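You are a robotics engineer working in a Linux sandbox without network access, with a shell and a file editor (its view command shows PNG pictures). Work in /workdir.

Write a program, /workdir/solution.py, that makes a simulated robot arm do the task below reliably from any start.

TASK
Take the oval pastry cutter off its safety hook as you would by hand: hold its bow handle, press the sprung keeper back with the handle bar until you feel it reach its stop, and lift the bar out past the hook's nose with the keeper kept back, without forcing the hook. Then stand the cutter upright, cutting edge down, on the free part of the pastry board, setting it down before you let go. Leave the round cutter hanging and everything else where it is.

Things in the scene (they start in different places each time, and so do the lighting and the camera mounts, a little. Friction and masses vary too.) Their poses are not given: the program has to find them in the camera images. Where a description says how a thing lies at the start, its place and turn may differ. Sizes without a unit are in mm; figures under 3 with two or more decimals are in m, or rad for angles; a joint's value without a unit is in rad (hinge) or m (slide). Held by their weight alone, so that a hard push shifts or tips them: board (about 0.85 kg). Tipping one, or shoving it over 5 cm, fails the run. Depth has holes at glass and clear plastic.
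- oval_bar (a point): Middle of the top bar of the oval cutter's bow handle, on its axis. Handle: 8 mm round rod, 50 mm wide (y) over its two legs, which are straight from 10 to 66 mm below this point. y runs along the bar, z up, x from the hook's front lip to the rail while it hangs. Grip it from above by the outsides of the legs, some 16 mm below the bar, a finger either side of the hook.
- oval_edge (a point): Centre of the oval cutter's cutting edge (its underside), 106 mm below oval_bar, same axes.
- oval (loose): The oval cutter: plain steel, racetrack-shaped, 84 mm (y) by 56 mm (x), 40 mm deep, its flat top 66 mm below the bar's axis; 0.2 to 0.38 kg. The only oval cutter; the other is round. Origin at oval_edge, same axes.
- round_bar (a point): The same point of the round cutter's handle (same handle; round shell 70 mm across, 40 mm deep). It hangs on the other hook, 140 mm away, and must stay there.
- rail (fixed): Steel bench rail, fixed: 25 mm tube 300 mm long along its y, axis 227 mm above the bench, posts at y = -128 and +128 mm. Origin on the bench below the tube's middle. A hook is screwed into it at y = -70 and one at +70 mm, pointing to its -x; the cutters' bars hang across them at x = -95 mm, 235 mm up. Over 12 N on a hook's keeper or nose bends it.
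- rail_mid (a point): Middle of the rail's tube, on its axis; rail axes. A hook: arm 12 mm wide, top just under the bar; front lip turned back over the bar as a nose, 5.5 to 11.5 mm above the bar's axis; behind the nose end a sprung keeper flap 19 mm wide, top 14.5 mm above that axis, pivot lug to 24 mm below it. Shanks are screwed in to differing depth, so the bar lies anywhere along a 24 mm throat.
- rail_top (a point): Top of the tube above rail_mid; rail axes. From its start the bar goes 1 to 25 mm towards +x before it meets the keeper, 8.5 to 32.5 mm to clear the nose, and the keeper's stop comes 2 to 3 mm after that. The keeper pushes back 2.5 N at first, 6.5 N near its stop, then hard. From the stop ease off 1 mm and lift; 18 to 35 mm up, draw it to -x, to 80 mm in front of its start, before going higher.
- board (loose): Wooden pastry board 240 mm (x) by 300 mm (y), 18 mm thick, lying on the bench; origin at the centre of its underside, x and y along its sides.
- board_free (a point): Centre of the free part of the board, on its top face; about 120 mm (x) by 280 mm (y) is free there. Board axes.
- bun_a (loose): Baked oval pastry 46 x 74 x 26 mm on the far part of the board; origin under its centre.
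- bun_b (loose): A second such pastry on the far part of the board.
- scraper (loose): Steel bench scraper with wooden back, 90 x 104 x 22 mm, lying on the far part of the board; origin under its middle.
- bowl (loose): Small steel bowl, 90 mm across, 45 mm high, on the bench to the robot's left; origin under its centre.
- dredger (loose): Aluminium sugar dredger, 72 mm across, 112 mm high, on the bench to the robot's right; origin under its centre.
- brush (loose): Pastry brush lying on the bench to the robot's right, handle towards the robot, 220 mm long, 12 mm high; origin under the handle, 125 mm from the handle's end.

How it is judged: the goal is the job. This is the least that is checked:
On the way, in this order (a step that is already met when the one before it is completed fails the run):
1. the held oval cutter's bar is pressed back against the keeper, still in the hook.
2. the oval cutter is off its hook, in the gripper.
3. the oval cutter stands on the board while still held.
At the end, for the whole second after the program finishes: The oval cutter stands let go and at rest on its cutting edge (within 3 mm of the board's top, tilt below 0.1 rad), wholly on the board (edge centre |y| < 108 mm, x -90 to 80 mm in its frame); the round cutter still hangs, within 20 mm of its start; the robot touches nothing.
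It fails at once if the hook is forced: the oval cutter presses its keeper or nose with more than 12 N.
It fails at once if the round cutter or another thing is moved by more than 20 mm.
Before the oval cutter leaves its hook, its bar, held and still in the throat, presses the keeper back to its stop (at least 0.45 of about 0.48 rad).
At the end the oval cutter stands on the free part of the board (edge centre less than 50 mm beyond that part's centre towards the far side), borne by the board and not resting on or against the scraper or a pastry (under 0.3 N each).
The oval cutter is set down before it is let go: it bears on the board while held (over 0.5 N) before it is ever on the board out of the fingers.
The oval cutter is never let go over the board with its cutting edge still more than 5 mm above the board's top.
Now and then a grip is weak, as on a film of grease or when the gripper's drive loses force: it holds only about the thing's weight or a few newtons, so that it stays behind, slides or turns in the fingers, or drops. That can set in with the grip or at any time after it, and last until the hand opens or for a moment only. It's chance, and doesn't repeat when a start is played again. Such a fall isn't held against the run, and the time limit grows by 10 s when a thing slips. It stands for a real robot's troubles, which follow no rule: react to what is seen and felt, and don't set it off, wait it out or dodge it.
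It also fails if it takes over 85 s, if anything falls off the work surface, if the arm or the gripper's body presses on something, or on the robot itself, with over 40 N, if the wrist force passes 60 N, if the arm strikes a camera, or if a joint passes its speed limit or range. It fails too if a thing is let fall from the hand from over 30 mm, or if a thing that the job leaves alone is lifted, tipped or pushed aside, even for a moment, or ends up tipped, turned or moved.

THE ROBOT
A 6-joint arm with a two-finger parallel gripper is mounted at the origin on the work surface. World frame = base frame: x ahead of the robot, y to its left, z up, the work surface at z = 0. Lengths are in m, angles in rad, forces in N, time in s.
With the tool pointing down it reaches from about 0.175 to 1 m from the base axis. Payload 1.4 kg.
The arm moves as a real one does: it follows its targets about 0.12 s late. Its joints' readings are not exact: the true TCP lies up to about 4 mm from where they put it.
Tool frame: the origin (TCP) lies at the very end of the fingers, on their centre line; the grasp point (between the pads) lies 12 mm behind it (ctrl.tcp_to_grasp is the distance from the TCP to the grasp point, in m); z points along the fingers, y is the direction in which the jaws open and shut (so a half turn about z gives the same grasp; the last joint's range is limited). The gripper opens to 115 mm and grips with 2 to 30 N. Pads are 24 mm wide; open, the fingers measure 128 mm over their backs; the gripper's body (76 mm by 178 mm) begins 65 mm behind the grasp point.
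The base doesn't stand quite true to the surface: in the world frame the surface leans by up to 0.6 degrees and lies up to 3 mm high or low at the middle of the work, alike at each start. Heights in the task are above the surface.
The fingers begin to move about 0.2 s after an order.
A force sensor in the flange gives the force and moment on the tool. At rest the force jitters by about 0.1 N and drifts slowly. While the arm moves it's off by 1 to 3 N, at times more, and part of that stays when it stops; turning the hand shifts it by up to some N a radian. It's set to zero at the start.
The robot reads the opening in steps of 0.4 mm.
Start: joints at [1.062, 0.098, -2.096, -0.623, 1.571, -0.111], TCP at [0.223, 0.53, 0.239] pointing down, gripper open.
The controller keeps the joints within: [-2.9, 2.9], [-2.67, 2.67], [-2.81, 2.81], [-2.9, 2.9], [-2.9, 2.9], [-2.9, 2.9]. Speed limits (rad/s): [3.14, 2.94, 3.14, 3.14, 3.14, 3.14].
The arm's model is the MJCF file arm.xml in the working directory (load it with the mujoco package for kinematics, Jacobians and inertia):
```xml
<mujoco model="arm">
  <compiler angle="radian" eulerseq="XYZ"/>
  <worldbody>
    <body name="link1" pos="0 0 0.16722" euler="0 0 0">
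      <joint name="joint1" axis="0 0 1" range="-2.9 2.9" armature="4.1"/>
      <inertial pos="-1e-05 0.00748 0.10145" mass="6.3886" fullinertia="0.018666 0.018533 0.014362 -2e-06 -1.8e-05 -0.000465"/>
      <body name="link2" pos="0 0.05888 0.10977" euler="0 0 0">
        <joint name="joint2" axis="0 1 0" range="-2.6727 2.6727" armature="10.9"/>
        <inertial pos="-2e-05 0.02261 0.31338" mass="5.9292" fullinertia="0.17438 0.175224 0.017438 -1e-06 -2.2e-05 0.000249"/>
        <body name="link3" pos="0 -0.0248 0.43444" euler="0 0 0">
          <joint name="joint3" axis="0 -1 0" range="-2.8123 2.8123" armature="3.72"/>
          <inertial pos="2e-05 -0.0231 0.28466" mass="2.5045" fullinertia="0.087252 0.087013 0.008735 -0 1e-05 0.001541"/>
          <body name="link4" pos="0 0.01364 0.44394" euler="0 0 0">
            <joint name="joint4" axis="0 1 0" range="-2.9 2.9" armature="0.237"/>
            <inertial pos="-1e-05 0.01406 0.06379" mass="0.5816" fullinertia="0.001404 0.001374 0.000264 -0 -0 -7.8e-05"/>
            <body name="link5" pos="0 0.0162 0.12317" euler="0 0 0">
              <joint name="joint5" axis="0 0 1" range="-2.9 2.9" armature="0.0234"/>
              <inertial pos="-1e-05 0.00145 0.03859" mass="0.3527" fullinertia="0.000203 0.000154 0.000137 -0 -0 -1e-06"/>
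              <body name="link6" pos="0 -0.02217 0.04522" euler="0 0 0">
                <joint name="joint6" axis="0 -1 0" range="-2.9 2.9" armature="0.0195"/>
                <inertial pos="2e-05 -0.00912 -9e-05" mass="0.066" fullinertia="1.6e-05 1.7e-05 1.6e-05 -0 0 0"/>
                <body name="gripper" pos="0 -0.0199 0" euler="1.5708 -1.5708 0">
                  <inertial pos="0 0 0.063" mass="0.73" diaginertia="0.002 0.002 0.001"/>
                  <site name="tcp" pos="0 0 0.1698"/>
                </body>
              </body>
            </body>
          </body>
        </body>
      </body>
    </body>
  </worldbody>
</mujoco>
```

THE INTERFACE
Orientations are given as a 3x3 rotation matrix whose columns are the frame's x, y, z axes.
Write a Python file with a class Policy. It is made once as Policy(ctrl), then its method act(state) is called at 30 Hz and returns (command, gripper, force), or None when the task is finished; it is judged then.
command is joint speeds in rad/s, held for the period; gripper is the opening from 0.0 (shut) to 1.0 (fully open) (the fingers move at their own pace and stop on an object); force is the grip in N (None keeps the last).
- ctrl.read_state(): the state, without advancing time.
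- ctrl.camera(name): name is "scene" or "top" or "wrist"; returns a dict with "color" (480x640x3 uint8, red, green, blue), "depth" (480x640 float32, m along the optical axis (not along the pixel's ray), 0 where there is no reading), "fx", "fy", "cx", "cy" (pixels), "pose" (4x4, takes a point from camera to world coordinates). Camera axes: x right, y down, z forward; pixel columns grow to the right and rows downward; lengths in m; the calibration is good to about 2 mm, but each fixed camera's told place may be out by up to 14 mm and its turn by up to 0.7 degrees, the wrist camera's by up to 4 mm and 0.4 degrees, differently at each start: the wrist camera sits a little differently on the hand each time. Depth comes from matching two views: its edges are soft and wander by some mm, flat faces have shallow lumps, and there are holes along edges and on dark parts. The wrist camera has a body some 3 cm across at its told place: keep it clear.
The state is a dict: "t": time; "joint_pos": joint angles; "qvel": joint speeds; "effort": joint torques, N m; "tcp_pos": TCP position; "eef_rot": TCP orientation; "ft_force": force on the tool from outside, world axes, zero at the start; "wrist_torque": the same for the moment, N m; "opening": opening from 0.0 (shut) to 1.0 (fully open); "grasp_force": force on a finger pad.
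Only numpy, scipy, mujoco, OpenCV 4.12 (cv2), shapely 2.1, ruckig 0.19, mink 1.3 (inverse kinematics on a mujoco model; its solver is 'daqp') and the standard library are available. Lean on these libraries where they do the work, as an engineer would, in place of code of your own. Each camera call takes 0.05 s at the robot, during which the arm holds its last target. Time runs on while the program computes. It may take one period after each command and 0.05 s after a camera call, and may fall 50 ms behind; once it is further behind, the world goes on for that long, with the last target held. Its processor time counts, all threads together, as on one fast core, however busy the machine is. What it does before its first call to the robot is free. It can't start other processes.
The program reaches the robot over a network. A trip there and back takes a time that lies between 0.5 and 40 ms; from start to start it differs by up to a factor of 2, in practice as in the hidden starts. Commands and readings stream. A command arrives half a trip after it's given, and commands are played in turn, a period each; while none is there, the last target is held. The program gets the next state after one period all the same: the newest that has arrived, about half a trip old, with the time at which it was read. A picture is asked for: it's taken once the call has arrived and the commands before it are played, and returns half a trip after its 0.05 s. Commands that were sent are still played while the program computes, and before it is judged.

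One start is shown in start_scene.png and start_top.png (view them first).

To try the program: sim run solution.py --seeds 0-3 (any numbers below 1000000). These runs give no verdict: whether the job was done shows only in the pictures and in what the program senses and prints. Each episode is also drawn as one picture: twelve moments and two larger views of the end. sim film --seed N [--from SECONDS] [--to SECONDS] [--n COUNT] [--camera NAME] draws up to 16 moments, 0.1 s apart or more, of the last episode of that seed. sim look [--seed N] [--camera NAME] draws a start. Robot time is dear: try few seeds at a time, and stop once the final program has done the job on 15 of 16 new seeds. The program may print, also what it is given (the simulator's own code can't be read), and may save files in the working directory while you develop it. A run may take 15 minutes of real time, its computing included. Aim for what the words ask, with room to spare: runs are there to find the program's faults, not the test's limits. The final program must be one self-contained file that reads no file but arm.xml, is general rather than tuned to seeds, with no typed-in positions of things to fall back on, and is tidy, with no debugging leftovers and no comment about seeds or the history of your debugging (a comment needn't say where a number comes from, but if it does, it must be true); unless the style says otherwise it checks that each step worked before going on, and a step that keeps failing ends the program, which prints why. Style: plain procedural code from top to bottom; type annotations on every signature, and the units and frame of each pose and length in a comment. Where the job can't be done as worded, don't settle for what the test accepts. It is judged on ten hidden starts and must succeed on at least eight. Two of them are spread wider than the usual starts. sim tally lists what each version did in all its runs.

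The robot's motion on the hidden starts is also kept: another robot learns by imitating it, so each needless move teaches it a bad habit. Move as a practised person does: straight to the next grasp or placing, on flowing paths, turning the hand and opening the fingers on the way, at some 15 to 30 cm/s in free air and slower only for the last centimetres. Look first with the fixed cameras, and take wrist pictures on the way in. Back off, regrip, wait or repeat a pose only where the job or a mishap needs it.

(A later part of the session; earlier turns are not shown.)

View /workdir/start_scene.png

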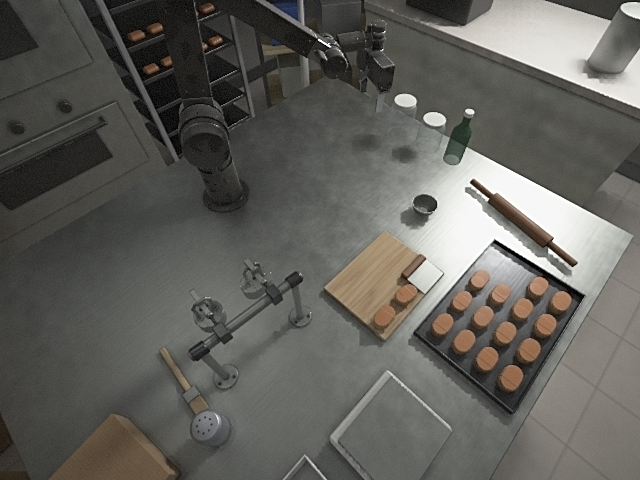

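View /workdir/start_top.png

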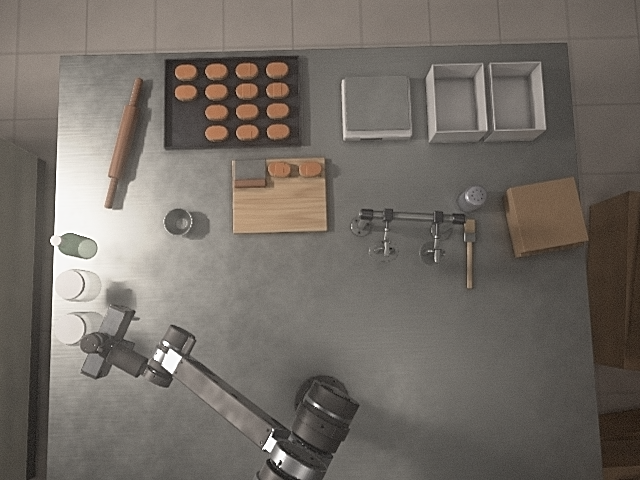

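```bash
cd /workdir; cat > t9.py <<'E'
from an import *
from types import SimpleNamespace as NS
for f in sorted(sum([glob.glob(f'data/{t}_*') for t in sys.argv[1:]],[])):
    D=pickle.load(open(f,'rb'));L=D['log'];pics=D['pics']
    rail,hook,mk=[e for e in D['ev'] if e[0]=='end approach_hook'][0][2]
    it=iter(pics[1:3]); r0,b0=survey(NS(ctrl=NS(camera=lambda n:next(it)[3])))
    n=[(find_rail(cloud(p[3],p[3]['pose']),fit_bench(cloud(p[3],p[3]['pose']))) is not None,find_board(p[3],p[3]['pose'],fit_bench(cloud(p[3],p[3]['pose']))) is not None) for p in pics[1:3]]
    V=lambda p:wrist_view(NS(ctrl=NS(camera=lambda n:p[3]),camera_told=D['told'],camera_true=D['true'],state=dict(opening=p[4])))
    ap=[p for p in pics if p[1]=='approach_hook']
    P=V(ap[0])[2]; y=np.sign(into(rail,hook[:3,3])[1])*.07
    m=[round(float(match_shell(P,r0@frame(BAR_X,s,BAR_Z))[0]),2) for s in (y,-y)]
    _,h,P=V(ap[-1]); m2=match_shell(P,hook)[0]; c=fit_cutter(without_hook(P,hook),hook,.01)
    s=''
    for p in [p for p in pics if p[1] in('set_down','look_before_placing')][-1:]:
        _,h2,_=V(p); B=find_board(p[3],h2@D['true'],np.zeros(3)); s='wristboard '+('None' if B is None else str(((B-pose_of(b0))[:2]*1e3).round()))
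    e=[e for e in D['ev'] if e[0]=='end press_keeper']; dx=np.nan
    if e: dx=(into(hook,L[np.searchsorted(L[:,0],e[0][1]),7:10])[0]-mk-KEEPER_TRAVEL)*1e3
    print(f[5:10],np.array(n).ravel()*1,'rail',pose_of(rail)[[0,1,3]].round(2),'err',((pose_of(rail)-pose_of(r0))[:2]*1e3).round(),'L' if y>0 else 'R',m,len(ap),round(m2,2),c is not None,'look2',(into(hook,h[:3,3])*1e3).round(),'stop err',round(dx,1),s)
E
python t9.py b c d e; python -c "
from an import *
L=pickle.load(open('data/e_658.pkl','rb'))['log'];m=(L[:,0]>3.3)&(L[:,0]<4.2);print(np.c_[L[m,0],L[m,22]*115,L[m,23]].T.round(1))"; cat solution.py | head -420
```

```bash
cd /workdir; tail -n +421 solution.py
```

```text
b_274 [1 1 1 1] rail [0.54 0.32 0.37] err [10. -0.] L [-0.0, -0.1] 2 0.23 True look2 [-2. 16. 69.] stop err 0.9 wristboard None
b_598 [1 1 1 1] rail [ 0.48 -0.11  0.07] err [1. 7.] R [0.1, -0.11] 2 0.23 True look2 [-5. 36. 49.] stop err 0.3 wristboard [-7. 13.]
b_756 [1 1 1 1] rail [ 0.54  0.26 -0.35] err [-3.  6.] R [0.07, -0.05] 2 0.25 True look2 [14. 37. 48.] stop err -0.3 wristboard [-8.  3.]
b_758 [1 1 1 1] rail [ 0.65 -0.21  0.28] err [4. 3.] R [0.1, -0.14] 2 0.22 True look2 [-7. 39. 49.] stop err 0.9 wristboard [-0.  9.]
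c_513 [1 1 1 1] rail [0.59 0.24 0.31] err [-10.   8.] R [0.06, -0.13] 2 0.24 True look2 [-3. 35. 51.] stop err 0.3 wristboard [-12.   8.]
c_933 [1 1 1 1] rail [ 0.48 -0.16 -0.13] err [4. 3.] R [0.07, -0.13] 2 0.23 True look2 [-3. 36. 50.] stop err 0.4 wristboard [-0.  2.]
c_997 [1 1 1 1] rail [ 0.68 -0.23  0.24] err [-2. -4.] L [0.06, -0.1] 2 0.23 True look2 [-6.  7. 67.] stop err 0.4 wristboard None
d_047 [1 1 1 1] rail [ 0.68  0.19 -0.16] err [-3. -2.] L [0.19, -0.1] 2 0.24 True look2 [ 2.  9. 65.] stop err 1.1 wristboard [ 1. -8.]
d_068 [1 1 1 1] rail [ 0.62  0.13 -0.65] err [16.  7.] L [0.2, -0.09] 2 0.22 True look2 [-10.  -8.  64.] stop err 0.0 wristboard None
d_251 [1 1 1 1] rail [ 0.61 -0.15  0.01] err [-6. -2.] R [0.1, -0.12] 2 0.24 True look2 [-3. 36. 49.] stop err 1.0 wristboard [-8. -2.]
d_778 [1 1 1 1] rail [ 0.58 -0.04  0.46] err [-9. -2.] R [0.07, -0.14] 2 0.21 True look2 [-2. 40. 50.] stop err 0.6 
e_384 [1 1 1 1] rail [ 0.64 -0.12  0.65] err [ 0. -6.] R [0.04, -0.09] 2 0.22 True look2 [ 1. 37. 46.] stop err 1.1 wristboard [ 3. -7.]
e_393 [1 1 1 1] rail [ 0.66 -0.13  0.22] err [2. 6.] R [0.09, -0.11] 2 0.21 True look2 [-9. 39. 50.] stop err 0.5 wristboard [-8.  9.]
e_438 [1 1 1 1] rail [0.62 0.23 0.02] err [ 4. -8.] R [0.09, -0.12] 2 0.25 True look2 [-0. 35. 49.] stop err 0.4 wristboard [ 2. -8.]
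e_658 [1 1 1 1] rail [ 0.51  0.15 -0.45] err [3. 1.] L [0.19, -0.08] 2 0.21 True look2 [-7.  2. 65.] stop err 1.9 wristboard [-6. -5.]
[[ 3.3  3.4  3.4  3.4  3.4  3.5  3.5  3.6  3.6  3.6  3.6  3.7  3.7  3.8  3.8  3.8  3.8  3.9  3.9  4.   4.   4.   4.   4.1  4.1  4.2  4.2]
 [73.6 69.4 64.4 59.4 54.4 49.1 49.1 49.1 49.1 49.1 49.1 49.4 49.4 49.4 49.4 49.4 49.4 49.4 49.4 49.4 49.4 49.4 50.9 54.1 58.3 63.  67.9]
 [ 0.   0.   0.   0.   0.  22.3 30.  30.  30.  30.  30.  12.9  8.1  7.3  7.1  7.   7.   7.   7.   7.   7.   7.   0.   0.   0.   0.   0. ]]
"""Take the oval pastry cutter off its safety hook and stand it on the pastry board.

Units are m, rad, s and N throughout. A frame is a 4x4 matrix, given in the world frame unless
its comment says otherwise. A pose is the same thing as [x, y, z, yaw, pitch, roll].
  hand frame:   origin at the TCP, x as the tool's x, z from the fingertips back to the wrist.
  cutter frame: origin in the middle of the handle's bar, y along the bar, z up when it stands.
  rail frame:   origin on the bench below the tube's middle, y along it, hooks pointing to -x.
  board frame:  origin in the middle of its top face, x towards the far side, z up.
The steps that move the arm are generators: each yield hands out the command for one period.
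"""
from collections.abc import Generator
from dataclasses import dataclass
from typing import Any

import cv2
import mink
import mujoco
import numpy as np
import ruckig
import shapely
from scipy.optimize import least_squares
from scipy.spatial.transform import Rotation

Array = np.ndarray
Command = tuple[Array, float, float]  # joint speeds (rad/s), opening (0 to 1), grip (N)
Step = Generator[Command, None, Any]

DT = 1 / 30  # control period, s
ATTEMPTS = 5
JOINT_SPEED = 1.4  # rad/s; the motion is slowed to keep every joint under about this

# Hand.
FULL_OPENING = 0.115  # m between the pads
PASS_OPENING = 0.078  # m between the pads when passing over the handle
GRIP_OPENING = 0.036  # m ordered for a grip: should the handle slip out, the hook isn't pinched
PAD_HALF_WIDTH = 0.012  # m, hand x
GRIP_FORCE = 30.0  # N
SENSOR_LEVER = 0.165  # m from the held bar up to the force sensor
HAND_BOXES = np.array([  # centre and half sizes; m, hand frame
    [[0, 0.044, 0.040], [0.012, 0.005, 0.040]],  # one finger
    [[0, -0.044, 0.040], [0.012, 0.005, 0.040]],  # the other
    [[0, 0, 0.125], [0.038, 0.089, 0.049]],  # body
    [[0.073, -0.018, 0.150], [0.020, 0.020, 0.020]]])  # camera
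WRIST_RADIUS = 0.055  # m, allowed for the links behind the hand
TOOL_IN_HAND = np.diag([1.0, -1.0, -1.0])  # the tool's axes in the hand frame

# Cutter; m, cutter frame.
HANDLE_WIDTH = 0.050
ROD_RADIUS = 0.004
HALF_HANDLE = np.array([[0, 0], [0.011, 0], [0.021, -0.010], [0.021, -0.066]])  # rod axis (y, z)
SHELL_TOP, SHELL_EDGE = -0.066, -0.106  # z
OVAL_RADIUS, OVAL_HALF_STRAIGHT, ROUND_RADIUS = 0.028, 0.014, 0.035
CUTTER_MIDDLE = np.array([0, 0, -0.055])
GRIP_DEPTH = 0.018  # of the grasp point below the bar

# Rail; m, rail frame.
TUBE_Z, TUBE_RADIUS, TUBE_HALF_LENGTH = 0.227, 0.0125, 0.150
HOOK_Y, POST_Y = 0.070, 0.128
BAR_X, BAR_Z = -0.095, 0.235
NOSE_TOP_Z = BAR_Z + 0.0115
KEEPER_TRAVEL = 0.010  # of the bar along x, from meeting the keeper to its stop
LIFT_OUT, LEAST_LIFT = 0.027, 0.019  # of the bar above BAR_Z, to be drawn over the nose
DRAWN_X = -0.205  # the bar is drawn out to here
KEEP_OUT = np.array([[-0.19, -0.17], [-0.06, -0.22], [0.07, -0.22],  # (x, y) that a carried
                     [0.07, 0.22], [-0.06, 0.22], [-0.19, 0.17]])  # cutter's bar goes round

# Board; m.
BOARD_SIZE = np.array([0.240, 0.300])  # board x, y
BOARD_THICKNESS = 0.018
FREE_X = -0.055  # middle of the free part, board x
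CARRY_HEIGHT = 0.125  # of the cutting edge above the board's top; this clears the dredger


class Mishap(Exception):
    """A step went wrong in a way that a fresh grip may mend."""


class GiveUp(Exception):
    """The job can't go on."""


@dataclass
class Robot:
    """The link to the robot, the motion under way and the latest readings."""
    ctrl: Any
    joints: mink.Configuration  # commanded joint angles, rad
    tcp_task: mink.FrameTask
    planner: ruckig.Ruckig
    plan: ruckig.InputParameter  # over the hand's pose, world frame
    planned: ruckig.OutputParameter
    state: dict[str, Any]
    camera_told: Array  # the wrist camera as the robot reports it, hand frame
    camera_true: Array  # the same, corrected from the sight of the fingers
    opening: float = FULL_OPENING  # ordered, m
    pace: float = 1.0  # share of its planned speed at which the motion is played


# ---------------------------------------------------------------- frames

def frame(x: float = 0, y: float = 0, z: float = 0,
          yaw: float = 0, pitch: float = 0, roll: float = 0) -> Array:
    """The frame of a pose (m, rad)."""
    result = np.eye(4)
    result[:3, :3] = Rotation.from_euler("ZYX", [yaw, pitch, roll]).as_matrix()
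    result[:3, 3] = x, y, z
    return result


def pose_of(where: Array) -> Array:
    """The pose (m, rad) of a frame."""
    return np.r_[where[:3, 3], Rotation.from_matrix(where[:3, :3]).as_euler("ZYX")]


def into(where: Array, points: Array) -> Array:
    """Points (m) of the parent frame, expressed in the frame `where`."""
    return (points - where[:3, 3]) @ where[:3, :3]


def out_of(where: Array, points: Array) -> Array:
    """Points (m) of the frame `where`, expressed in its parent frame."""
    return points @ where[:3, :3].T + where[:3, 3]


def tilt_of(where: Array) -> float:
    """Angle (rad) between a frame's z and its parent's."""
    return float(np.arccos(np.clip(where[2, 2], -1, 1)))


def thinned(points: Array, count: int) -> Array:
    """About `count` of the points, evenly picked."""
    return points[::max(1, len(points) // count)]


# ---------------------------------------------------------------- seeing

def cloud(picture: dict[str, Any], camera: Array, stride: int = 1) -> Array:
    """The depth picture's points (m), in the frame that `camera` is given in."""
    depth = picture["depth"][::stride, ::stride]
    rows, columns = np.nonzero(depth)
    rays = np.c_[(columns * stride - picture["cx"]) / picture["fx"],
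                 (rows * stride - picture["cy"]) / picture["fy"], np.ones(len(rows))]
    return out_of(camera, rays * depth[rows, columns, None])


def fit_bench(points: Array) -> Array:
    """The bench plane z = a x + b y + c as [a, b, c], from world points (m)."""
    near = thinned(points[(abs(points[:, 2]) < 0.05) & (abs(points[:, 0] - 0.4) < 0.35)
                          & (abs(points[:, 1]) < 0.6)], 4000)
    basis = np.c_[near[:, :2], np.ones(len(near))]
    plane = np.array([0, 0, np.median(near[:, 2])])
    for tolerance in (0.015, 0.010, 0.007, 0.005):  # m
        on_it = abs(near[:, 2] - basis @ plane) < tolerance
        plane = np.linalg.lstsq(basis[on_it], near[on_it, 2], rcond=None)[0]
    return plane


def find_rail(points: Array, bench: Array) -> Array | None:
    """The rail's rough pose (world), by matching its plan view to a fixed camera's points."""
    cell, corner, shape = 0.01, np.array([0.15, -0.75]), (80, 150)  # map of the bench; m, world
    height = points[:, 2] - points[:, :2] @ bench[:2] - bench[2]  # m above the bench
    maps = []
    for lowest in (TUBE_Z - 0.022, BAR_Z + SHELL_TOP - 0.024):
        cells = ((points[(height > lowest) & (height < 0.27), :2] - corner) // cell).astype(int)
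        cells = cells[((cells >= 0) & (cells < shape)).all(axis=1)]
        maps.append(np.zeros(shape, np.float32))
        maps[-1][cells[:, 0], cells[:, 1]] = 1
    offsets = np.stack(np.mgrid[-20:21, -20:21], axis=-1) * cell
    best_score, best = 0.8, None
    for yaw in np.arange(-1.2, 1.21, 0.08):
        x, y = np.moveaxis(offsets @ frame(yaw=yaw)[:2, :2], -1, 0)  # m, rail frame
        tube = np.exp(-(x / TUBE_RADIUS) ** 2) * (abs(y) < TUBE_HALF_LENGTH)
        empty = (abs(y) < 0.19) & (abs(x) < 0.05) & ((x > 0.025) | (abs(y) > 0.16))
        shells = np.hypot(x - BAR_X, abs(y) - HOOK_Y) < ROUND_RADIUS
        kernels = tube / tube.sum() - empty / empty.sum(), 0.6 * shells / shells.sum()
        score = sum(cv2.filter2D(seen, -1, kernel, borderType=cv2.BORDER_CONSTANT)
                    for seen, kernel in zip(maps, kernels))
        peak = np.unravel_index(score.argmax(), shape)
        if score[peak] > best_score:
            best_score = score[peak]
            best = np.r_[corner + (np.array(peak) + 0.5) * cell, 0, yaw, 0, 0]
    return best


def baked_or_wooden(picture: dict[str, Any]) -> Array:
    """The mask of the picture's brown pixels."""
    colour = cv2.blur(picture["color"], (3, 3)).astype(np.float32)
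    return colour[..., 0] - colour[..., 2] > 0.22 * colour[..., 0] + 4


def find_board(picture: dict[str, Any], camera: Array, bench: Array) -> Array | None:
    """The board's pose (world): the wood-coloured rectangle of its size, lying low."""
    wood = baked_or_wooden(picture).astype(np.uint8)
    wood = cv2.morphologyEx(wood, cv2.MORPH_OPEN, np.ones((7, 7), np.uint8))
    wood = cv2.morphologyEx(wood, cv2.MORPH_CLOSE, np.ones((7, 7), np.uint8))
    normal = np.r_[-bench[:2], 1]
    drop = bench[2] + BOARD_THICKNESS - normal @ camera[:3, 3]  # m from camera to the board's top
    best_misfit, best = 0.022, None  # m
    for outline in cv2.findContours(wood, cv2.RETR_EXTERNAL, cv2.CHAIN_APPROX_SIMPLE)[0]:
        pixels = (outline[:, 0] - [picture["cx"], picture["cy"]]) / [picture["fx"], picture["fy"]]
        rays = np.c_[pixels, np.ones(len(pixels))] @ camera[:3, :3].T
        rim = camera[:3, 3] + rays * (drop / (rays @ normal))[:, None]  # m, world
        centre, sides, degrees = cv2.minAreaRect(rim[:, :2].astype(np.float32))
        misfit = abs(np.sort(sides) - BOARD_SIZE).max()
        if misfit < best_misfit and abs(rim[:, 0] - 0.45).max() < 0.45:
            yaw = np.radians((degrees + 90 * (sides[0] > sides[1]) + 90) % 180 - 90)
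            best_misfit, best = misfit, np.r_[centre, BOARD_THICKNESS, yaw, 0, 0]
    return best


def survey(robot: Robot) -> tuple[Array, Array]:
    """The rough frames of the rail and the board, from the fixed cameras."""
    rails, boards = [], []
    for name in ("scene", "top"):
        picture = robot.ctrl.camera(name)
        points = cloud(picture, picture["pose"])
        bench = fit_bench(points)
        rails.append(find_rail(points, bench))
        boards.append(find_board(picture, picture["pose"], bench))
    frames = []
    for name, poses in (("rail", rails), ("board", boards)):
        poses = [pose for pose in poses if pose is not None]
        if not poses:
            raise GiveUp(f"neither fixed camera shows the {name}")
        agreeing = [pose for pose in poses if np.linalg.norm((pose - poses[-1])[:2]) < 0.07]
        frames.append(frame(*np.mean(agreeing, axis=0)))
    return frames[0], frames[1]


def calibrate_wrist_camera(robot: Robot) -> None:
    """Shift the wrist camera's mount so that the open pads are seen where they are."""
    picture = robot.ctrl.camera("wrist")
    robot.state = robot.ctrl.read_state()
    robot.camera_told = np.linalg.inv(hand_frame(robot)) @ picture["pose"]
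    points = cloud(picture, robot.camera_told)  # m, hand frame
    points = points[abs(points[:, 2] - 0.026) < 0.014]
    pads = [points[abs(points[:, 1] - side * FULL_OPENING / 2) < 0.012] for side in (-1, 1)]
    if min(map(len, pads)) < 100:
        raise GiveUp("the wrist camera doesn't show the fingers")
    x = np.mean([np.percentile(pad[:, 0], 90) for pad in pads]) - PAD_HALF_WIDTH
    y = np.mean([np.median(pad[abs(pad[:, 0] - x) < 0.006, 1]) for pad in pads])
    robot.camera_true = frame(-x, -y) @ robot.camera_told


def wrist_view(robot: Robot, steel_only: bool = False) -> tuple[dict[str, Any], Array, Array]:
    """A wrist picture, the hand's frame then, and the world points (m) that aren't the hand."""
    picture = robot.ctrl.camera("wrist")
    hand = picture["pose"] @ np.linalg.inv(robot.camera_told)
    if steel_only:
        picture = picture | {"depth": picture["depth"] * ~baked_or_wooden(picture)}
    points = cloud(picture, robot.camera_true, stride=2)  # m, hand frame
    x, y, z = points.T
    finger = (abs(x) < 0.018) & (z > -0.006) & (abs(abs(y) - gap(robot) / 2 - 0.009) < 0.011)
    return picture, hand, out_of(hand, points[~finger & (z < 0.05)])


def refine_rail(points: Array, rail: Array) -> Array:
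    """The rail's frame fitted to world points (m): x, z and yaw by the tube, y by the hooks."""
    points = points[abs(points[:, 2] - BAR_Z) < 0.03]
    for rough in (True, False):
        x, y, z = into(rail, points).T
        tube = (abs(x) < (0.05 if rough else 0.016)) & (abs(y) < 0.108) & (z > TUBE_Z - 0.01)
        if not rough:
            tube &= abs(abs(y) - HOOK_Y) > 0.018  # leaves out the hooks' clamps
        if tube.sum() < 60:
            raise GiveUp("the wrist camera doesn't show the rail's tube")
        x, y, z = thinned(np.c_[x, y, z - TUBE_Z][tube], 400).T
        shift, slope, rise = least_squares(
            lambda p: np.hypot(x - p[0] - p[1] * y, z - p[2]) - TUBE_RADIUS,
            [np.median(x), 0, np.median(z) - 0.011], loss="soft_l1", f_scale=0.001, max_nfev=12).x
        rail = rail @ frame(shift, 0, rise, -slope)
        x, y, z = into(rail, points).T
        nose = (abs(x - BAR_X) < 0.03) & (abs(z - NOSE_TOP_Z) < 0.004)
        hooks = [y[nose & (abs(y - at) < 0.05)] - at for at in (-HOOK_Y, HOOK_Y)]
        shifts = [np.median(hook) for hook in hooks if len(hook) > 15]
        if not shifts:
            raise GiveUp("the wrist camera doesn't show the hooks")
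        rail = rail @ frame(y=np.mean(shifts))
    return rail


def oval_outline_distance(x: Array, y: Array) -> Array:
    """Signed distance (m) of (x, y) in the cutter frame from the oval shell's outline."""
    return np.hypot(x, np.maximum(abs(y) - OVAL_HALF_STRAIGHT, 0)) - OVAL_RADIUS


def match_shell(points: Array, hook: Array) -> tuple[float, Array]:
    """Match both outlines to the shell's top that world points (m) show near a hook's frame.

    Returns how much better the oval fits than the circle (a share of the top that is seen)
    and the hook's frame moved over the shell.
    """
    cell, half = 0.002, 42  # map round the hook: m, cells
    local = into(hook, points)
    local = local[(abs(local[:, :2]) < cell * half).all(axis=1)
                  & (abs(local[:, 2] - SHELL_TOP) < 0.012)]
    if len(local) < 100:
        return 0.0, hook
    level = np.median(local[:, 2])
    cells = np.rint(local[abs(local[:, 2] - level) < 0.003, :2] / cell).astype(int) + half
    seen = np.zeros((2 * half + 1,) * 2, np.float32)
    seen[cells[:, 0], cells[:, 1]] = 1
    x, y = np.mgrid[-28:29, -28:29] * cell
    oval, circle = (cv2.filter2D(seen, -1, -np.clip(outside / 0.003, 0, 2) + 1 - 20 * np.hypot(x, y) ** 2,
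                                 borderType=cv2.BORDER_CONSTANT)
                    for outside in (oval_outline_distance(x, y), np.hypot(x, y) - ROUND_RADIUS))
    peak = np.array(np.unravel_index(np.maximum(oval, circle).argmax(), seen.shape))
    return (oval.max() - circle.max()) / seen.sum(), \
        hook @ frame(*(peak - half) * cell, level - SHELL_TOP)


def cutter_distances(points: Array) -> tuple[Array, Array]:
    """Signed distances (m) of points in the cutter frame from the shell and from the handle."""
    x, y, z = points.T
    side = oval_outline_distance(x, y)
    top = z - SHELL_TOP
    shell = np.hypot(np.maximum(side, 0), np.maximum(top, 0)) + np.minimum(np.maximum(side, top), 0)
    shell = np.where(z < SHELL_EDGE, np.hypot(side, z - SHELL_EDGE), shell)  # it is open below
    rods = np.diff(HALF_HANDLE, axis=0)
    reach = np.c_[abs(y), z][:, None] - HALF_HANDLE[:-1]
    along = np.clip((reach * rods).sum(axis=2) / (rods ** 2).sum(axis=1), 0, 1)
    across = ((reach - along[..., None] * rods) ** 2).sum(axis=2).min(axis=1)
    return shell, np.sqrt(across + x ** 2) - ROD_RADIUS


def fit_cutter(points: Array, cutter: Array, reach: float) -> Array | None:
    """The cutter's frame fitted to the world points within `reach` (m) of a guess, if it fits."""
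    points = points[np.linalg.norm(into(cutter, points) - CUTTER_MIDDLE, axis=1) < 0.07 + reach]
    for band, scale in ((reach, reach / 4), (0.005, 0.001)):  # m
        local = into(cutter, points)
        shell, handle = cutter_distances(local)
        near = np.r_[thinned(local[(abs(shell) < band) & (shell < handle)], 200),
                     thinned(local[(handle < band) & (handle < shell)], 150)]
        if len(near) < 100:
            return None
        fit = least_squares(lambda p: np.minimum(*cutter_distances(into(frame(*p), near))),
                            np.zeros(6), x_scale=[1, 1, 1, 20, 20, 20],
                            loss="soft_l1", f_scale=scale, max_nfev=10)
        cutter = cutter @ frame(*fit.x)
    shell, handle = cutter_distances(into(cutter, points))
    seen = np.sum(abs(shell) < 0.002) > 100 and np.sum((handle < 0.002) & (shell > 0.012)) > 20
    return cutter if seen and np.median(abs(fit.fun)) < 0.0013 else None


def best_fit(points: Array, guesses: list[Array], tries: int) -> Array | None:
    """The cutter's frame fitted to world points (m), starting from the likeliest guesses."""
    middle = np.mean([out_of(guess, CUTTER_MIDDLE) for guess in guesses], axis=0)  # m, world
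    sample = thinned(points[np.linalg.norm(points - middle, axis=1) < 0.11], 1200)

    def support(cutter: Array, band: float) -> float:
        shell, handle = cutter_distances(into(cutter, sample))
        on_shell, on_handle = np.maximum(1 - abs(np.array([shell, handle])) / band, 0)
        return on_shell.sum() + 5 * on_handle[shell > 0.012].sum()

    likeliest = sorted(guesses, key=lambda guess: -support(guess, 0.012))[:tries]
    fits = [fit for guess in likeliest if (fit := fit_cutter(points, guess, 0.02)) is not None]
    return max(fits, key=lambda fit: support(fit, 0.003), default=None)


def find_lying_about(points: Array, near: Array) -> Array | None:
    """The frame of the cutter on the bench or board, from steel world points round (x, y) (m)."""
    cell, half = 0.005, 60  # map round `near`: m, cells
    points = points[(abs(points[:, :2] - near) < cell * half).all(axis=1)
                    & (points[:, 2] > 0.015) & (points[:, 2] < 0.135)]
    rows, columns = ((points[:, :2] - near) // cell + half).astype(int).T
    counts = np.zeros((2 * half,) * 2, np.int32)
    np.add.at(counts, (rows, columns), 1)
    solid = cv2.dilate((counts >= 3).astype(np.uint8), np.ones((3, 3), np.uint8))
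    labels = cv2.connectedComponents(solid)[1][rows, columns]
    things = [points[labels == label] for label in np.unique(labels[labels > 0])]
    things = [thing for thing in things if len(thing) > 200]
    to_bar = frame(z=-(SHELL_TOP + SHELL_EDGE) / 2)  # from the middle of the shell
    for thing in sorted(things, key=lambda thing: np.linalg.norm(thing[:, :2].mean(axis=0) - near)):
        counts, edges = np.histogram(thing[:, 2], np.arange(0.032, 0.085, 0.004))
        level = edges[counts.argmax()] + 0.002  # m, world z of the shell's upper side
        if counts.max() < 30:
            continue
        x, y = thing[abs(thing[:, 2] - level) < 0.008, :2].mean(axis=0)
        yaws = np.arange(16) * np.pi / 8
        standing = [frame(x, y, level - 0.020, yaw) @ to_bar for yaw in yaws[:8]]
        lying = [frame(x, y, level - OVAL_RADIUS, yaw, np.pi / 2) @ to_bar for yaw in yaws]
        cutter = best_fit(thing, standing + lying, tries=4)
        if cutter is not None \
                and np.mean(abs(np.minimum(*cutter_distances(into(cutter, thing)))) < 0.003) > 0.5:
            return cutter
    return None


def without_hook(points: Array, hook: Array) -> Array:
    """World points (m) less those of the hook whose frame is at its bar's resting place."""
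    x, y, z = into(hook, points).T
    return points[(abs(y) > 0.0115) | (z < -0.032) | (x < -0.045)]


def keeper_x(points: Array, hook: Array) -> float:
    """Where the bar meets the keeper (m, hook x), from the back of the nose and keeper's top."""
    x, y, z = into(hook, points).T
    top = (abs(y) < 0.008) & (abs(z - 0.0135) < 0.0055) & (abs(x) < 0.05)
    if top.sum() < 20:
        raise GiveUp("the wrist camera doesn't show the hook's keeper")
    return np.percentile(x[top], 98) - 0.008


# ---------------------------------------------------------------- moving

def connect(ctrl: Any) -> Robot:
    """Set up the kinematics and the trajectory planner at the robot's present pose."""
    cv2.setNumThreads(1)
    joints = mink.Configuration(mujoco.MjModel.from_xml_path("arm.xml"))
    robot = Robot(ctrl, joints, mink.FrameTask("tcp", "site", 1.0, 0.3), ruckig.Ruckig(6, DT),
                  ruckig.InputParameter(6), ruckig.OutputParameter(6), ctrl.read_state(),
                  np.eye(4), np.eye(4))
    joints.update(robot.state["joint_pos"])
    robot.plan.current_position = pose_of(hand_frame(robot)).tolist()
    robot.plan.max_acceleration = [0.8] * 3 + [4.0] * 3  # m/s^2, rad/s^2
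    robot.plan.max_jerk = [6.0] * 3 + [25.0] * 3  # m/s^3, rad/s^3
    return robot


def hand_frame(robot: Robot) -> Array:
    """The hand's frame as measured."""
```

```text
    hand = np.eye(4)
    hand[:3, :3], hand[:3, 3] = robot.state["eef_rot"] @ TOOL_IN_HAND, robot.state["tcp_pos"]
    return hand


def gap(robot: Robot) -> float:
    """The measured distance between the pads, m."""
    return robot.state["opening"] * FULL_OPENING


def solve_joints(robot: Robot, joints: mink.Configuration, hand: Array, rounds: int) -> float:
    """Bring joint angles to a hand frame; returns the error left (m and rad together)."""
    tool = hand.copy()
    tool[:3, :3] = hand[:3, :3] @ TOOL_IN_HAND
    robot.tcp_task.set_target(mink.SE3.from_matrix(tool))
    for _ in range(rounds):
        joints.integrate_inplace(mink.solve_ik(joints, [robot.tcp_task], DT, "daqp", 1e-6), DT)
    return float(np.linalg.norm(robot.tcp_task.compute_error(joints)))


def tick(robot: Robot) -> Step:
    """Follow the plan for one period; returns whether it is finished."""
    robot.planner.delta_time = DT * robot.pace
    result = robot.planner.update(robot.plan, robot.planned)
    robot.planned.pass_to_input(robot.plan)
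    before = robot.joints.q
    solve_joints(robot, robot.joints, frame(*robot.planned.new_position), rounds=2)
    speeds = (robot.joints.q - before) / DT  # rad/s
    excess = max(abs(speeds).max() / JOINT_SPEED, 0.9)
    robot.pace = np.clip(robot.pace / excess, 0.2, 1.0)
    speeds /= max(excess / 1.4, 1)
    robot.joints.update(before + speeds * DT)
    yield speeds, robot.opening / FULL_OPENING, GRIP_FORCE
    return result == ruckig.Result.Finished


def aim(robot: Robot, hand: Array, speed: float, sink: float = 0) -> None:
    """Bend the motion towards a hand frame, at `speed` and arriving with `sink` down (m/s)."""
    goal = pose_of(hand)
    way = abs(goal - robot.plan.current_position)[:3]
    shares = np.maximum(way / max(np.linalg.norm(way), 1e-9), 0.5)
    robot.plan.control_interface = ruckig.ControlInterface.Position
    robot.plan.target_position = goal.tolist()
    robot.plan.target_velocity = [0, 0, -sink, 0, 0, 0]
    robot.plan.max_velocity = (speed * shares).tolist() + [1.2, 0.8, 0.8]


def remaining(robot: Robot) -> float:
    """The distance (m) still to go to the place aimed at."""
    return np.linalg.norm(np.subtract(robot.plan.target_position, robot.plan.current_position)[:3])


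def move(robot: Robot, hand: Array, speed: float, blend: float = 0, sink: float = 0) -> Step:
    """Go to a hand frame at `speed` (m/s), handing over to the next move `blend` (m) short."""
    aim(robot, hand, speed, sink)
    while not (yield from tick(robot)) and remaining(robot) >= blend:
        if robot.opening == GRIP_OPENING:
            check_held(robot)


def drive(robot: Robot, velocity: Array) -> Step:
    """One period at a velocity of the hand (m/s, world)."""
    robot.plan.control_interface = ruckig.ControlInterface.Velocity
    robot.plan.target_velocity = [*velocity, 0, 0, 0]
    yield from tick(robot)


def halt(robot: Robot, seconds: float) -> Step:
    """Come to rest; returns the mean [force (N), moment (N m)] (world) of the last periods."""
    wrenches = []
    for _ in range(round(seconds / DT)):
        yield from drive(robot, np.zeros(3))
        wrenches.append([robot.state["ft_force"], robot.state["wrist_torque"]])
    return np.mean(wrenches[-3:], axis=0)


def load_on_bar(robot: Robot, hook: Array, unloaded: Array) -> tuple[float, float]:
    """The force (N) on the held cutter along the hook's -x and z, beyond a wrench from halt."""
    wrench = np.array([robot.state["ft_force"], robot.state["wrist_torque"]])
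    force, moment = (wrench - unloaded) @ hook[:3, :3]
    return (2 * moment[1] / SENSOR_LEVER - force[0]) / 3, force[2]  # the moment is the steadier


def check_held(robot: Robot) -> None:
    """Raise a mishap if the fingers have shut on nothing."""
    if gap(robot) < GRIP_OPENING + 0.002:
        raise Mishap("the cutter has slipped out of the fingers")


def check_firm(robot: Robot) -> None:
    """Raise a mishap unless the pads press firmly on the handle's legs."""
    if abs(gap(robot) - HANDLE_WIDTH) > 0.005 or robot.state["grasp_force"] < GRIP_FORCE / 3:
        raise Mishap("the handle is not firmly between the pads")


def open_hand(robot: Robot) -> Step:
    """Open the fingers until they are clear of the handle."""
    robot.opening = PASS_OPENING
    for _ in range(round(2 / DT)):
        yield from drive(robot, np.zeros(3))
        if gap(robot) > PASS_OPENING - 0.012:
            return
    raise GiveUp("the fingers don't open")


# ---------------------------------------------------------------- the steps of the job

def grip_frame(robot: Robot, cutter: Array, pitch: float = 0) -> Array:
    """The hand's frame that holds the cutter by its legs, leaning by `pitch` (rad) about y."""
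    return cutter @ frame(z=-GRIP_DEPTH, pitch=pitch) @ frame(z=-robot.ctrl.tcp_to_grasp)


def approach_hook(robot: Robot, rail: Array) -> Step:
    """Fly in over the oval cutter, looking on the way.

    Returns the frames of the rail and of the hook (rail axes, at the hanging cutter's bar), and
    where the bar meets the keeper (m, hook x).
    """
    robot.opening = PASS_OPENING
    start = pose_of(hand_frame(robot))
    on_rail = [frame(BAR_X, y, BAR_Z) for y in (-HOOK_Y, HOOK_Y)]  # the hooks, rail frame
    on_rail.sort(key=lambda hook: np.linalg.norm((rail @ hook)[:3, 3] - start[:3]))
    lookout = rail @ on_rail[0] @ frame(z=0.095)
    way = pose_of(lookout) - start
    share = min(0.4, 0.15 / np.linalg.norm(way[:2]))
    yield from move(robot, frame(*(start + way * [share, share, 0.85, share, 0, 0])), 0.28, 0.06)
    yield from move(robot, lookout, 0.28, blend=0.06)

    points = wrist_view(robot)[2]
    matches = [match_shell(points, rail @ hook) for hook in on_rail]
    # From above, an oval is plain to see, but a half-hidden circle fits both outlines.
    for index in (0, 1) if matches[0][0] > matches[1][0] + 0.04 else (1, 0):
        hook = matches[index][1]
        rail = hook @ np.linalg.inv(on_rail[index])
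        yield from move(robot, hook @ frame(z=0.03), 0.24, blend=0.02)
        points = wrist_view(robot)[2]
        rail = refine_rail(points, rail)
        hook = rail @ on_rail[index]
        if match_shell(points, hook)[0] > 0.08:
            yield from tick(robot)
            cutter = fit_cutter(without_hook(points, hook), hook, 0.010)
            if cutter is not None:
                hook[:3, 3] = cutter[:3, 3]
            return rail, hook, keeper_x(points, hook)
    raise GiveUp("no oval cutter is seen on either hook")


def grasp(robot: Robot, hand: Array) -> Step:
    """Slide the open fingers down to a hand frame and close them on the handle."""
    aim(robot, hand, 0.14)
    free = robot.state["ft_force"]
    while not (yield from tick(robot)):
        if np.linalg.norm(robot.state["ft_force"] - free) > 10:
            raise Mishap("the fingers met something on their way to the handle")
    robot.opening = GRIP_OPENING
    gripping = 0
    for _ in range(round(1.5 / DT)):
        yield from tick(robot)
        gripping = gripping + 1 if robot.state["grasp_force"] > GRIP_FORCE / 2 else 0
        if gripping == 3:
            return check_firm(robot)
    raise Mishap("the grip doesn't build up")


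def press_keeper(robot: Robot, hook: Array, unloaded: Array, free_travel: float) -> Step:
    """Push the bar along the throat until the keeper is felt to reach its stop.

    The keeper is expected `free_travel` (m, hook x) ahead. The bar rides half a millimetre above
    the hook's arm, so that no drag hides the keeper's force.
    """
    axes, start = hook[:3, :3], robot.state["tcp_pos"]
    stop = free_travel + KEEPER_TRAVEL  # expected; m of travel
    travels, pushes = [], []  # m along hook x; N against it
    for period in range(round(12 / DT)):
        check_firm(robot)
        travel, _, rise = (robot.state["tcp_pos"] - start) @ axes  # m, hook axes
        push = load_on_bar(robot, hook, unloaded)[0]
        travels.append(travel)
        pushes.append(push)
        if period > 10:
            # The spring adds under 0.45 N per mm; only the stop adds more.
            spring = np.mean(pushes[-10:-4]) + 450 * (travel - np.mean(travels[-10:-4]))
            if push > min(max(6.5, spring + 0.6, max(pushes[:-4]) + 0.6), 9.0):
                if travel < stop - 0.004:
                    raise Mishap("the bar is blocked before the keeper's stop")
                return
        sags = max(pushes) > 3 and push < max(pushes) - 1.8
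        stays_soft = travel > stop - 0.003 and max(pushes[-6:]) < 3.8
        if sags or stays_soft or travel > stop + 0.003:
            raise Mishap("the handle gives way in the fingers before the keeper's stop")
        fastest = min(0.002 + 0.05 * period * DT, 0.02)  # m/s
        speed = np.clip(2.5 * (stop - 0.0025 - travel), 0.002, fastest)
        yield from drive(robot, axes @ [speed, 0, 3 * (0.0005 - rise)])
    raise Mishap("the keeper's stop is not felt in time")


def lift_past_nose(robot: Robot, hook: Array, unloaded: Array, height: float,
                   at_stop: bool) -> Step:
    """Lift the bar out from `height` (m, hook z), easing off first if it is at the stop."""
    axes, start = hook[:3, :3], robot.state["tcp_pos"]
    shift = -0.001 if at_stop else 0.001  # m, hook x: off the stop, or else off the nose
    for _ in range(3):
        yield from drive(robot, axes @ [shift / (3 * DT), 0, 0])
    for _ in range(round(6 / DT)):
        check_firm(robot)
        travel, _, rise = (robot.state["tcp_pos"] - start) @ axes  # m, hook axes
        push, up = load_on_bar(robot, hook, unloaded)
        beside_nose = height + rise < 0.012
        if height + rise > LEAST_LIFT:
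            return
        if up < -7 or push > 9.5:
            raise Mishap("the bar catches on its way past the nose")
        if at_stop and beside_nose and push < 3.0 - 120 * rise:
            raise Mishap("the handle gives way in the fingers and the keeper closes")
        # The keeper leans back, so the bar can keep further from the nose as it rises.
        wanted = shift + 0.2 * np.clip(rise, 0, 0.006)
        lift = 0.012 if beside_nose else 0.035  # m/s
        yield from drive(robot, axes @ [3 * max(wanted - travel, 0), 0, lift])
    raise Mishap("the bar doesn't rise")


def draw_off_hook(robot: Robot, hook: Array, in_hand: Array) -> Step:
    """See that the bar has come up above the nose, then draw it off the hook.

    `in_hand` is the cutter's frame in the hand frame; returns it as now seen.
    """
    bar = into(hook, (hand_frame(robot) @ in_hand)[:3, 3])  # m, hook frame
    raised = frame(z=LIFT_OUT - bar[2]) @ hand_frame(robot)
    yield from move(robot, raised, 0.05, blend=0.001)
    _, hand, points = wrist_view(robot)
    check_firm(robot)
    cutter = fit_cutter(without_hook(points, hook), hand @ in_hand, 0.015)
    if cutter is None:
        raise Mishap("the cutter has not come up with the hand")
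    in_hand = np.linalg.inv(hand) @ cutter
    bar = into(hook, (raised @ in_hand)[:3, 3])
    if bar[2] < LEAST_LIFT or tilt_of(cutter) > 0.3:
        raise Mishap("the cutter has slipped while being lifted")
    drawn = frame(*hook[:3, :3] @ [DRAWN_X - BAR_X - bar[0], -bar[1], 0]) @ raised
    yield from move(robot, drawn, 0.18, blend=0.028)
    return in_hand


def route(rail: Array, start: Array, goal: Array) -> Array:
    """Corners (x, y in m, world) of the short way from start to goal round the rail's front."""
    keep_out = shapely.Polygon(out_of(rail, np.c_[KEEP_OUT, np.zeros(len(KEEP_OUT))])[:, :2])
    front = np.array(keep_out.exterior.coords)[[0, 1, 4, 5]]
    body = keep_out.buffer(-0.01)
    ways = [front[list(corners)] for corners in ((), (0,), (3,), (1,), (2,), (0, 1), (3, 2))]
    lines = [shapely.LineString([start, *way, goal]) for way in ways]
    return ways[np.argmin([line.length + 20 * line.intersection(body).length for line in lines])]


def place_frame(board: Array, in_hand: Array, height: float) -> Array:
    """The hand's frame that has the cutter upright, `height` (m) over the board's free part."""
    return board @ frame(FREE_X, 0, height - SHELL_EDGE) @ np.linalg.inv(in_hand)


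def carry(robot: Robot, rail: Array, board: Array, in_hand: Array) -> Step:
    """Carry the cutter round the rail until it is coming down over the board."""
    start = pose_of(frame(*robot.plan.target_position))
    over = place_frame(board, in_hand, CARRY_HEIGHT)
    for corner in route(rail, start[:2], over[:2, 3]):
        yield from move(robot, frame(*corner, *start[2:]), 0.26, blend=0.06)
    yield from move(robot, over, 0.26, blend=0.075)
    yield from move(robot, place_frame(board, in_hand, 0.02), 0.22, blend=0.085)


def look_before_placing(robot: Robot, board: Array, in_hand: Array) -> Step:
    """Look at the board and the held cutter without stopping.

    Returns the board's frame and the cutter's frame in the hand frame as now seen, and how far
    (m) the cutting edge's height above the board may still be wrong.
    """
    picture, hand, points = wrist_view(robot)
    x, y, z = into(board, points).T
    top = (abs(x - FREE_X) < 0.04) & (abs(y) < 0.11) & (abs(z) < 0.012)
    board_seen = top.sum() > 100
    if board_seen:
        top_z = np.median(points[top, 2])  # m, world
        pose = find_board(picture, hand @ robot.camera_true, np.r_[0, 0, top_z - BOARD_THICKNESS])
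        pose = pose_of(board) if pose is None else pose
        board = frame(*pose[:2], top_z, pose[3])
    yield from tick(robot)
    pivot = frame(z=robot.ctrl.tcp_to_grasp)  # hand frame; the cutter may have turned about it
    guesses = [hand @ pivot @ frame(pitch=turn) @ np.linalg.inv(pivot) @ in_hand
               for turn in np.linspace(-1, 1, 9)]
    cutter = best_fit(points, guesses, tries=1)
    if cutter is None:
        return board, in_hand, 0.03
    return board, np.linalg.inv(hand) @ cutter, 0.005 if board_seen else 0.015


def set_down(robot: Robot, board: Array, in_hand: Array, doubt: float) -> Step:
    """Lower the cutter until the board is felt to bear it, slowly for the last `doubt` (m)."""
    sink = 0.010  # m/s
    aim(robot, place_frame(board, in_hand, doubt), 0.18, sink)
    lowest = place_frame(board, in_hand, -doubt - 0.003)[2, 3]  # m, world z of the TCP
    lifts = [robot.state["ft_force"][2]]  # N, up
    creeping = False
    while robot.plan.current_position[2] > lowest:
        creeping = creeping or remaining(robot) < 0.001
        yield from drive(robot, np.r_[0, 0, -sink]) if creeping else tick(robot)
        check_held(robot)
        lifts.append(robot.state["ft_force"][2])
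        hanging = np.median(lifts[-12:])
        if lifts[-1] > hanging + (2.5 if creeping else 7):
            if (yield from halt(robot, 0.17))[0, 2] > hanging + (2.5 if creeping else 5):
                return
            aim(robot, place_frame(board, in_hand, doubt), 0.18, sink)

    # A cutter that slides in the fingers gives no rise in force: see where it is.
    yield from halt(robot, 0.2)
    _, hand, points = wrist_view(robot)
    cutter = fit_cutter(points, hand @ in_hand, 0.02)
    if cutter is None or into(board, out_of(cutter, np.r_[0, 0, SHELL_EDGE]))[2] > 0.003:
        raise GiveUp("the board is not felt under the cutter")


def stands_on_free_part(board: Array, cutter: Array) -> bool:
    """Whether a cutter with this frame stands well within the board's free part."""
    x, y, z = into(board, out_of(cutter, np.r_[0, 0, SHELL_EDGE]))  # m, board frame
    return tilt_of(cutter) < 0.1 and abs(x - FREE_X) < 0.03 and abs(y) < 0.09 and abs(z) < 0.01


def let_go(robot: Robot, board: Array) -> Step:
    """Open, withdraw along the fingers and see that the cutter stands on the free part."""
    yield from open_hand(robot)
    yield from move(robot, hand_frame(robot) @ frame(z=0.07), 0.2)
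    cutter = fit_cutter(wrist_view(robot, steel_only=True)[2], board @ frame(FREE_X, 0, -SHELL_EDGE),
                        0.015)
    if cutter is None or not stands_on_free_part(board, cutter):
        raise Mishap("the cutter is not seen standing on the board's free part")


def take_off_hook(robot: Robot, hook: Array, cutter: Array, meets_keeper: float) -> Step:
    """Grip the hanging cutter and get it off its hook; returns its frame in the hand frame."""
    bar = into(hook, cutter[:3, 3])  # m, hook frame
    hanging = hook @ frame(*bar)
    yield from grasp(robot, grip_frame(robot, hanging))
    in_hand = np.linalg.inv(hand_frame(robot)) @ hanging
    unloaded = yield from halt(robot, 0.1)
    # A slip may have left the bar behind the nose or on top of it.
    in_throat = bar[0] < meets_keeper + KEEPER_TRAVEL / 2 and bar[2] < 0.005
    if in_throat:
        yield from press_keeper(robot, hook, unloaded, meets_keeper - bar[0])
    yield from lift_past_nose(robot, hook, unloaded, bar[2], at_stop=in_throat)
    return (yield from draw_off_hook(robot, hook, in_hand))


# ---------------------------------------------------------------- after a mishap

def regain_at_hook(robot: Robot, hook: Array, meets_keeper: float) -> Step:
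    """Hand the cutter back to the hook and open; returns its frame if it hangs there."""
    hanging = (yield from halt(robot, 0.1))[0, 2]  # N, up
    x, _, z = into(grip_frame(robot, hook), robot.state["tcp_pos"])  # m from the first grip
    if abs(gap(robot) - HANDLE_WIDTH) < 0.005:
        if z > 0.003:
            for _ in range(round(z / 0.015 / DT)):
                yield from drive(robot, np.r_[0, 0, -0.015])
                if robot.state["ft_force"][2] > hanging + 2.5:
                    break
        else:
            for _ in range(round((x - meets_keeper) / 0.02 / DT)):
                yield from drive(robot, -0.02 * hook[:3, 0])
    yield from open_hand(robot)
    guesses = [hook @ frame(meets_keeper + x, 0, z)  # along the throat and along the nose's top
               for x in np.arange(-0.03, 0.031, 0.01) for z in (0, 0.015)]
    before = None
    for look in range(15):  # until it hardly swings
        yield from halt(robot, DT)
        cutter = best_fit(without_hook(wrist_view(robot)[2], hook), guesses, tries=2)
        if cutter is None and before is None and look > 2:
            break
        if cutter is not None and before is not None \
                and np.linalg.norm((cutter - before)[:3, 3]) < 0.002 \
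                and np.hypot(tilt_of(cutter), tilt_of(before)) < 0.14:
            break
        before = cutter
    return cutter


def find_fallen(robot: Robot) -> Step:
    """Look down for the cutter; returns its frame and the world points (m) round it."""
    yield from halt(robot, 0.2)
    yield from open_hand(robot)
    hand = hand_frame(robot)
    near = hand[:2, 3].copy()  # m, world
    if hand[2, 3] < 0.15:
        hand = hand @ frame(z=0.08)
        yield from move(robot, hand, 0.18)
    x, y, _, yaw = pose_of(hand)[:4]  # m and rad, world
    for lookout in (hand, frame(x, y, 0.28, yaw), frame(x, y, 0.40, yaw)):
        yield from move(robot, lookout, 0.2)
        for _ in range(2):
            yield from halt(robot, 0.1)
            cutter = find_lying_about(wrist_view(robot, steel_only=True)[2], near)
            points = wrist_view(robot)[2]
            again = None if cutter is None else fit_cutter(points, cutter, 0.01)
            if again is not None and np.linalg.norm((again - cutter)[:3, 3]) < 0.004:
                return again, points
    raise GiveUp("the fallen cutter is not to be seen")


def rail_balls(rail: Array, hook: Array) -> Array:
    """Balls (world centre and radius, m) covering the rail, its hooks and the round cutter."""
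    round_y = -into(rail, hook[:3, 3])[1]
    rods = [([0, -TUBE_HALF_LENGTH, TUBE_Z, 0.02], [0, TUBE_HALF_LENGTH, TUBE_Z, 0.02]),
            ([BAR_X, round_y, 0.15, 0.042], [BAR_X, round_y, 0.22, 0.027])]  # ends; rail frame
    for side in (-1, 1):
        rods += [([0, side * POST_Y, 0, 0.013], [0, side * POST_Y, TUBE_Z, 0.013]),
                 ([0, side * HOOK_Y, BAR_Z, 0.015], [BAR_X - 0.025, side * HOOK_Y, BAR_Z, 0.015])]
    balls = np.vstack([np.linspace(*rod, 20) for rod in rods])
    return np.c_[out_of(rail, balls[:, :3]), balls[:, 3]]


def room_along(robot: Robot, hands: list[Array], balls: Array) -> float:
    """The hand's least distance (m) from the balls on a way through hand frames.

    It is -1 if the arm can't follow the way clear of its limits, its base and the bench.
    """
    joints = mink.Configuration(robot.joints.model, robot.joints.q)
    limits = joints.model.jnt_range[:, 1]  # rad, alike on both sides
    poses = [pose_of(hand) for hand in hands]
    room = np.inf
    for pose in np.vstack([np.linspace(a, b, 7)[1:] for a, b in zip(poses, poses[1:])]):
        error = solve_joints(robot, joints, frame(*pose), rounds=4)
        x, y, z = joints.data.body("link4").xpos  # m, world
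        if error > 0.002 or (abs(joints.q) > limits - 0.025).any() or abs(joints.q[4] - 1.57) > 1.2 \
                or z < 0.075 or z < 0.36 and np.hypot(x, y) < 0.13:
            return -1.0
        local = into(frame(*pose), balls[:, :3])[:, None]
        outside = np.maximum(abs(local - HAND_BOXES[:, 0]) - HAND_BOXES[:, 1], 0)
        links = np.linspace(joints.data.body("link4").xpos, joints.data.body("link6").xpos, 5)
        from_links = np.linalg.norm(balls[:, None, :3] - links, axis=2) - WRIST_RADIUS
        distances = np.c_[np.linalg.norm(outside, axis=2), from_links].min(axis=1)
        room = min(room, (distances - balls[:, 3]).min())
    return room


def plan_pick(robot: Robot, board: Array, cutter: Array, balls: Array) -> tuple[Array, float, float]:
    """The least leaning way to grip the fallen cutter that also lets it be stood up.

    Returns the cutter's frame (turned to suit the hand), the hand's pitch on the handle (rad)
    and the height from which to come in (m, world z of the TCP).
    """
    now = hand_frame(robot)
    options = []
    for turned in (cutter, cutter @ frame(yaw=np.pi)):
        for pitch in (0, -0.4, 0.4, -0.8, 0.8, -1.0, 1.0, -1.2, 1.2):
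            hand = grip_frame(robot, turned, pitch)
            if tilt_of(hand) < 1.0:
                turn = abs(pose_of(hand)[3] - pose_of(now)[3])  # rad
                options += [(tilt_of(hand) ** 2 + pitch ** 2 + 0.1 * turn + height,
                             turned, pitch, height) for height in (0.22, 0.29)]
    for least_room in (0.012, 0.004):  # m
        for _, turned, pitch, height in sorted(options, key=lambda option: option[0]):
            hand = grip_frame(robot, turned, pitch)
            way_in = [now, *way_to_grip(hand, height), hand]
            placing = place_frame(board, np.linalg.inv(hand) @ turned, 0)
            way_on = [now, frame(z=CARRY_HEIGHT) @ placing, placing]
            if room_along(robot, way_in, balls) > least_room \
                    and room_along(robot, way_on, balls) >= -0.5:
                return turned, pitch, height
    raise GiveUp("the fallen cutter's handle can't be reached safely")


def way_to_grip(hand: Array, height: float) -> tuple[Array, Array]:
    """Hand frames leading to a grip: at `height` (m, world z), then just short of the handle."""
    short = hand @ frame(z=0.06)
    above = hand @ frame(z=0.09)
    above[2, 3] = height
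    return above, short


def pick_up(robot: Robot, rail: Array, hook: Array, board: Array) -> Step:
    """Find the fallen cutter, grip its handle and bring it over the board.

    Returns its frame in the hand frame.
    """
    cutter, points = yield from find_fallen(robot)
    points = points[(points[:, 2] > 0.026) & (np.minimum(*cutter_distances(into(cutter, points))) > 0.03)]
    cells, counts = np.unique(np.rint(points / 0.01), axis=0, return_counts=True)
    solid = cells[counts >= 8] * 0.01  # m, world; stray points along edges are left out
    balls = np.vstack([np.c_[solid, np.full(len(solid), 0.004)], rail_balls(rail, hook)])
    cutter, pitch, height = plan_pick(robot, board, cutter, balls)

    above, short = way_to_grip(grip_frame(robot, cutter, pitch), height)
    in_place = stands_on_free_part(board, cutter)
    if not in_place:
        yield from move(robot, above, 0.22, blend=0.015)
    yield from move(robot, short, 0.2, blend=0.01)
    cutter = fit_cutter(wrist_view(robot)[2], cutter, 0.015)
    if cutter is None:
        raise Mishap("the fallen cutter is not where it was seen")
    hand = grip_frame(robot, cutter, pitch)
    yield from grasp(robot, hand)
    in_hand = np.linalg.inv(hand_frame(robot)) @ cutter
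    yield from move(robot, frame(z=0.025) @ hand, 0.12, blend=0.012)
    if not in_place:
        yield from move(robot, frame(z=0.02) @ short, 0.2, blend=0.025)
        yield from move(robot, above, 0.22, blend=0.035)
        yield from carry(robot, rail, board, in_hand)
    return in_hand


# ---------------------------------------------------------------- the job


def job(robot: Robot) -> Step:
    """The whole task, with a fresh grip after each mishap."""
    calibrate_wrist_camera(robot)
    rail, board = survey(robot)
    rail, hook, meets_keeper = yield from approach_hook(robot, rail)
    hanging, at_hook = hook, True  # the cutter's frame; whether the hand was last at the hook
    for attempt in range(ATTEMPTS):
        try:
            if attempt > 0:
                hanging = (yield from regain_at_hook(robot, hook, meets_keeper)) if at_hook else None
            at_hook = hanging is not None
            if at_hook:
                in_hand = yield from take_off_hook(robot, hook, hanging, meets_keeper)
                at_hook = False
                yield from carry(robot, rail, board, in_hand)
            else:
                in_hand = yield from pick_up(robot, rail, hook, board)
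            board, in_hand, doubt = yield from look_before_placing(robot, board, in_hand)
            yield from set_down(robot, board, in_hand, doubt)
            yield from let_go(robot, board)
            print("Done: the oval cutter stands on the board.")
            return
        except Mishap as mishap:
            print(f"At {robot.state['t']:.1f} s {mishap}.")
    raise GiveUp(f"{ATTEMPTS} grips in a row went wrong")


class Policy:
    """Plays the job's commands, one per period."""

    def __init__(self, ctrl: Any) -> None:
        self.robot = connect(ctrl)
        self.commands = job(self.robot)

    def act(self, state: dict[str, Any]) -> Command | None:
        self.robot.state = state
        try:
            return next(self.commands, None)
        except GiveUp as reason:
            print(f"Stopped: {reason}.")
            return None
```

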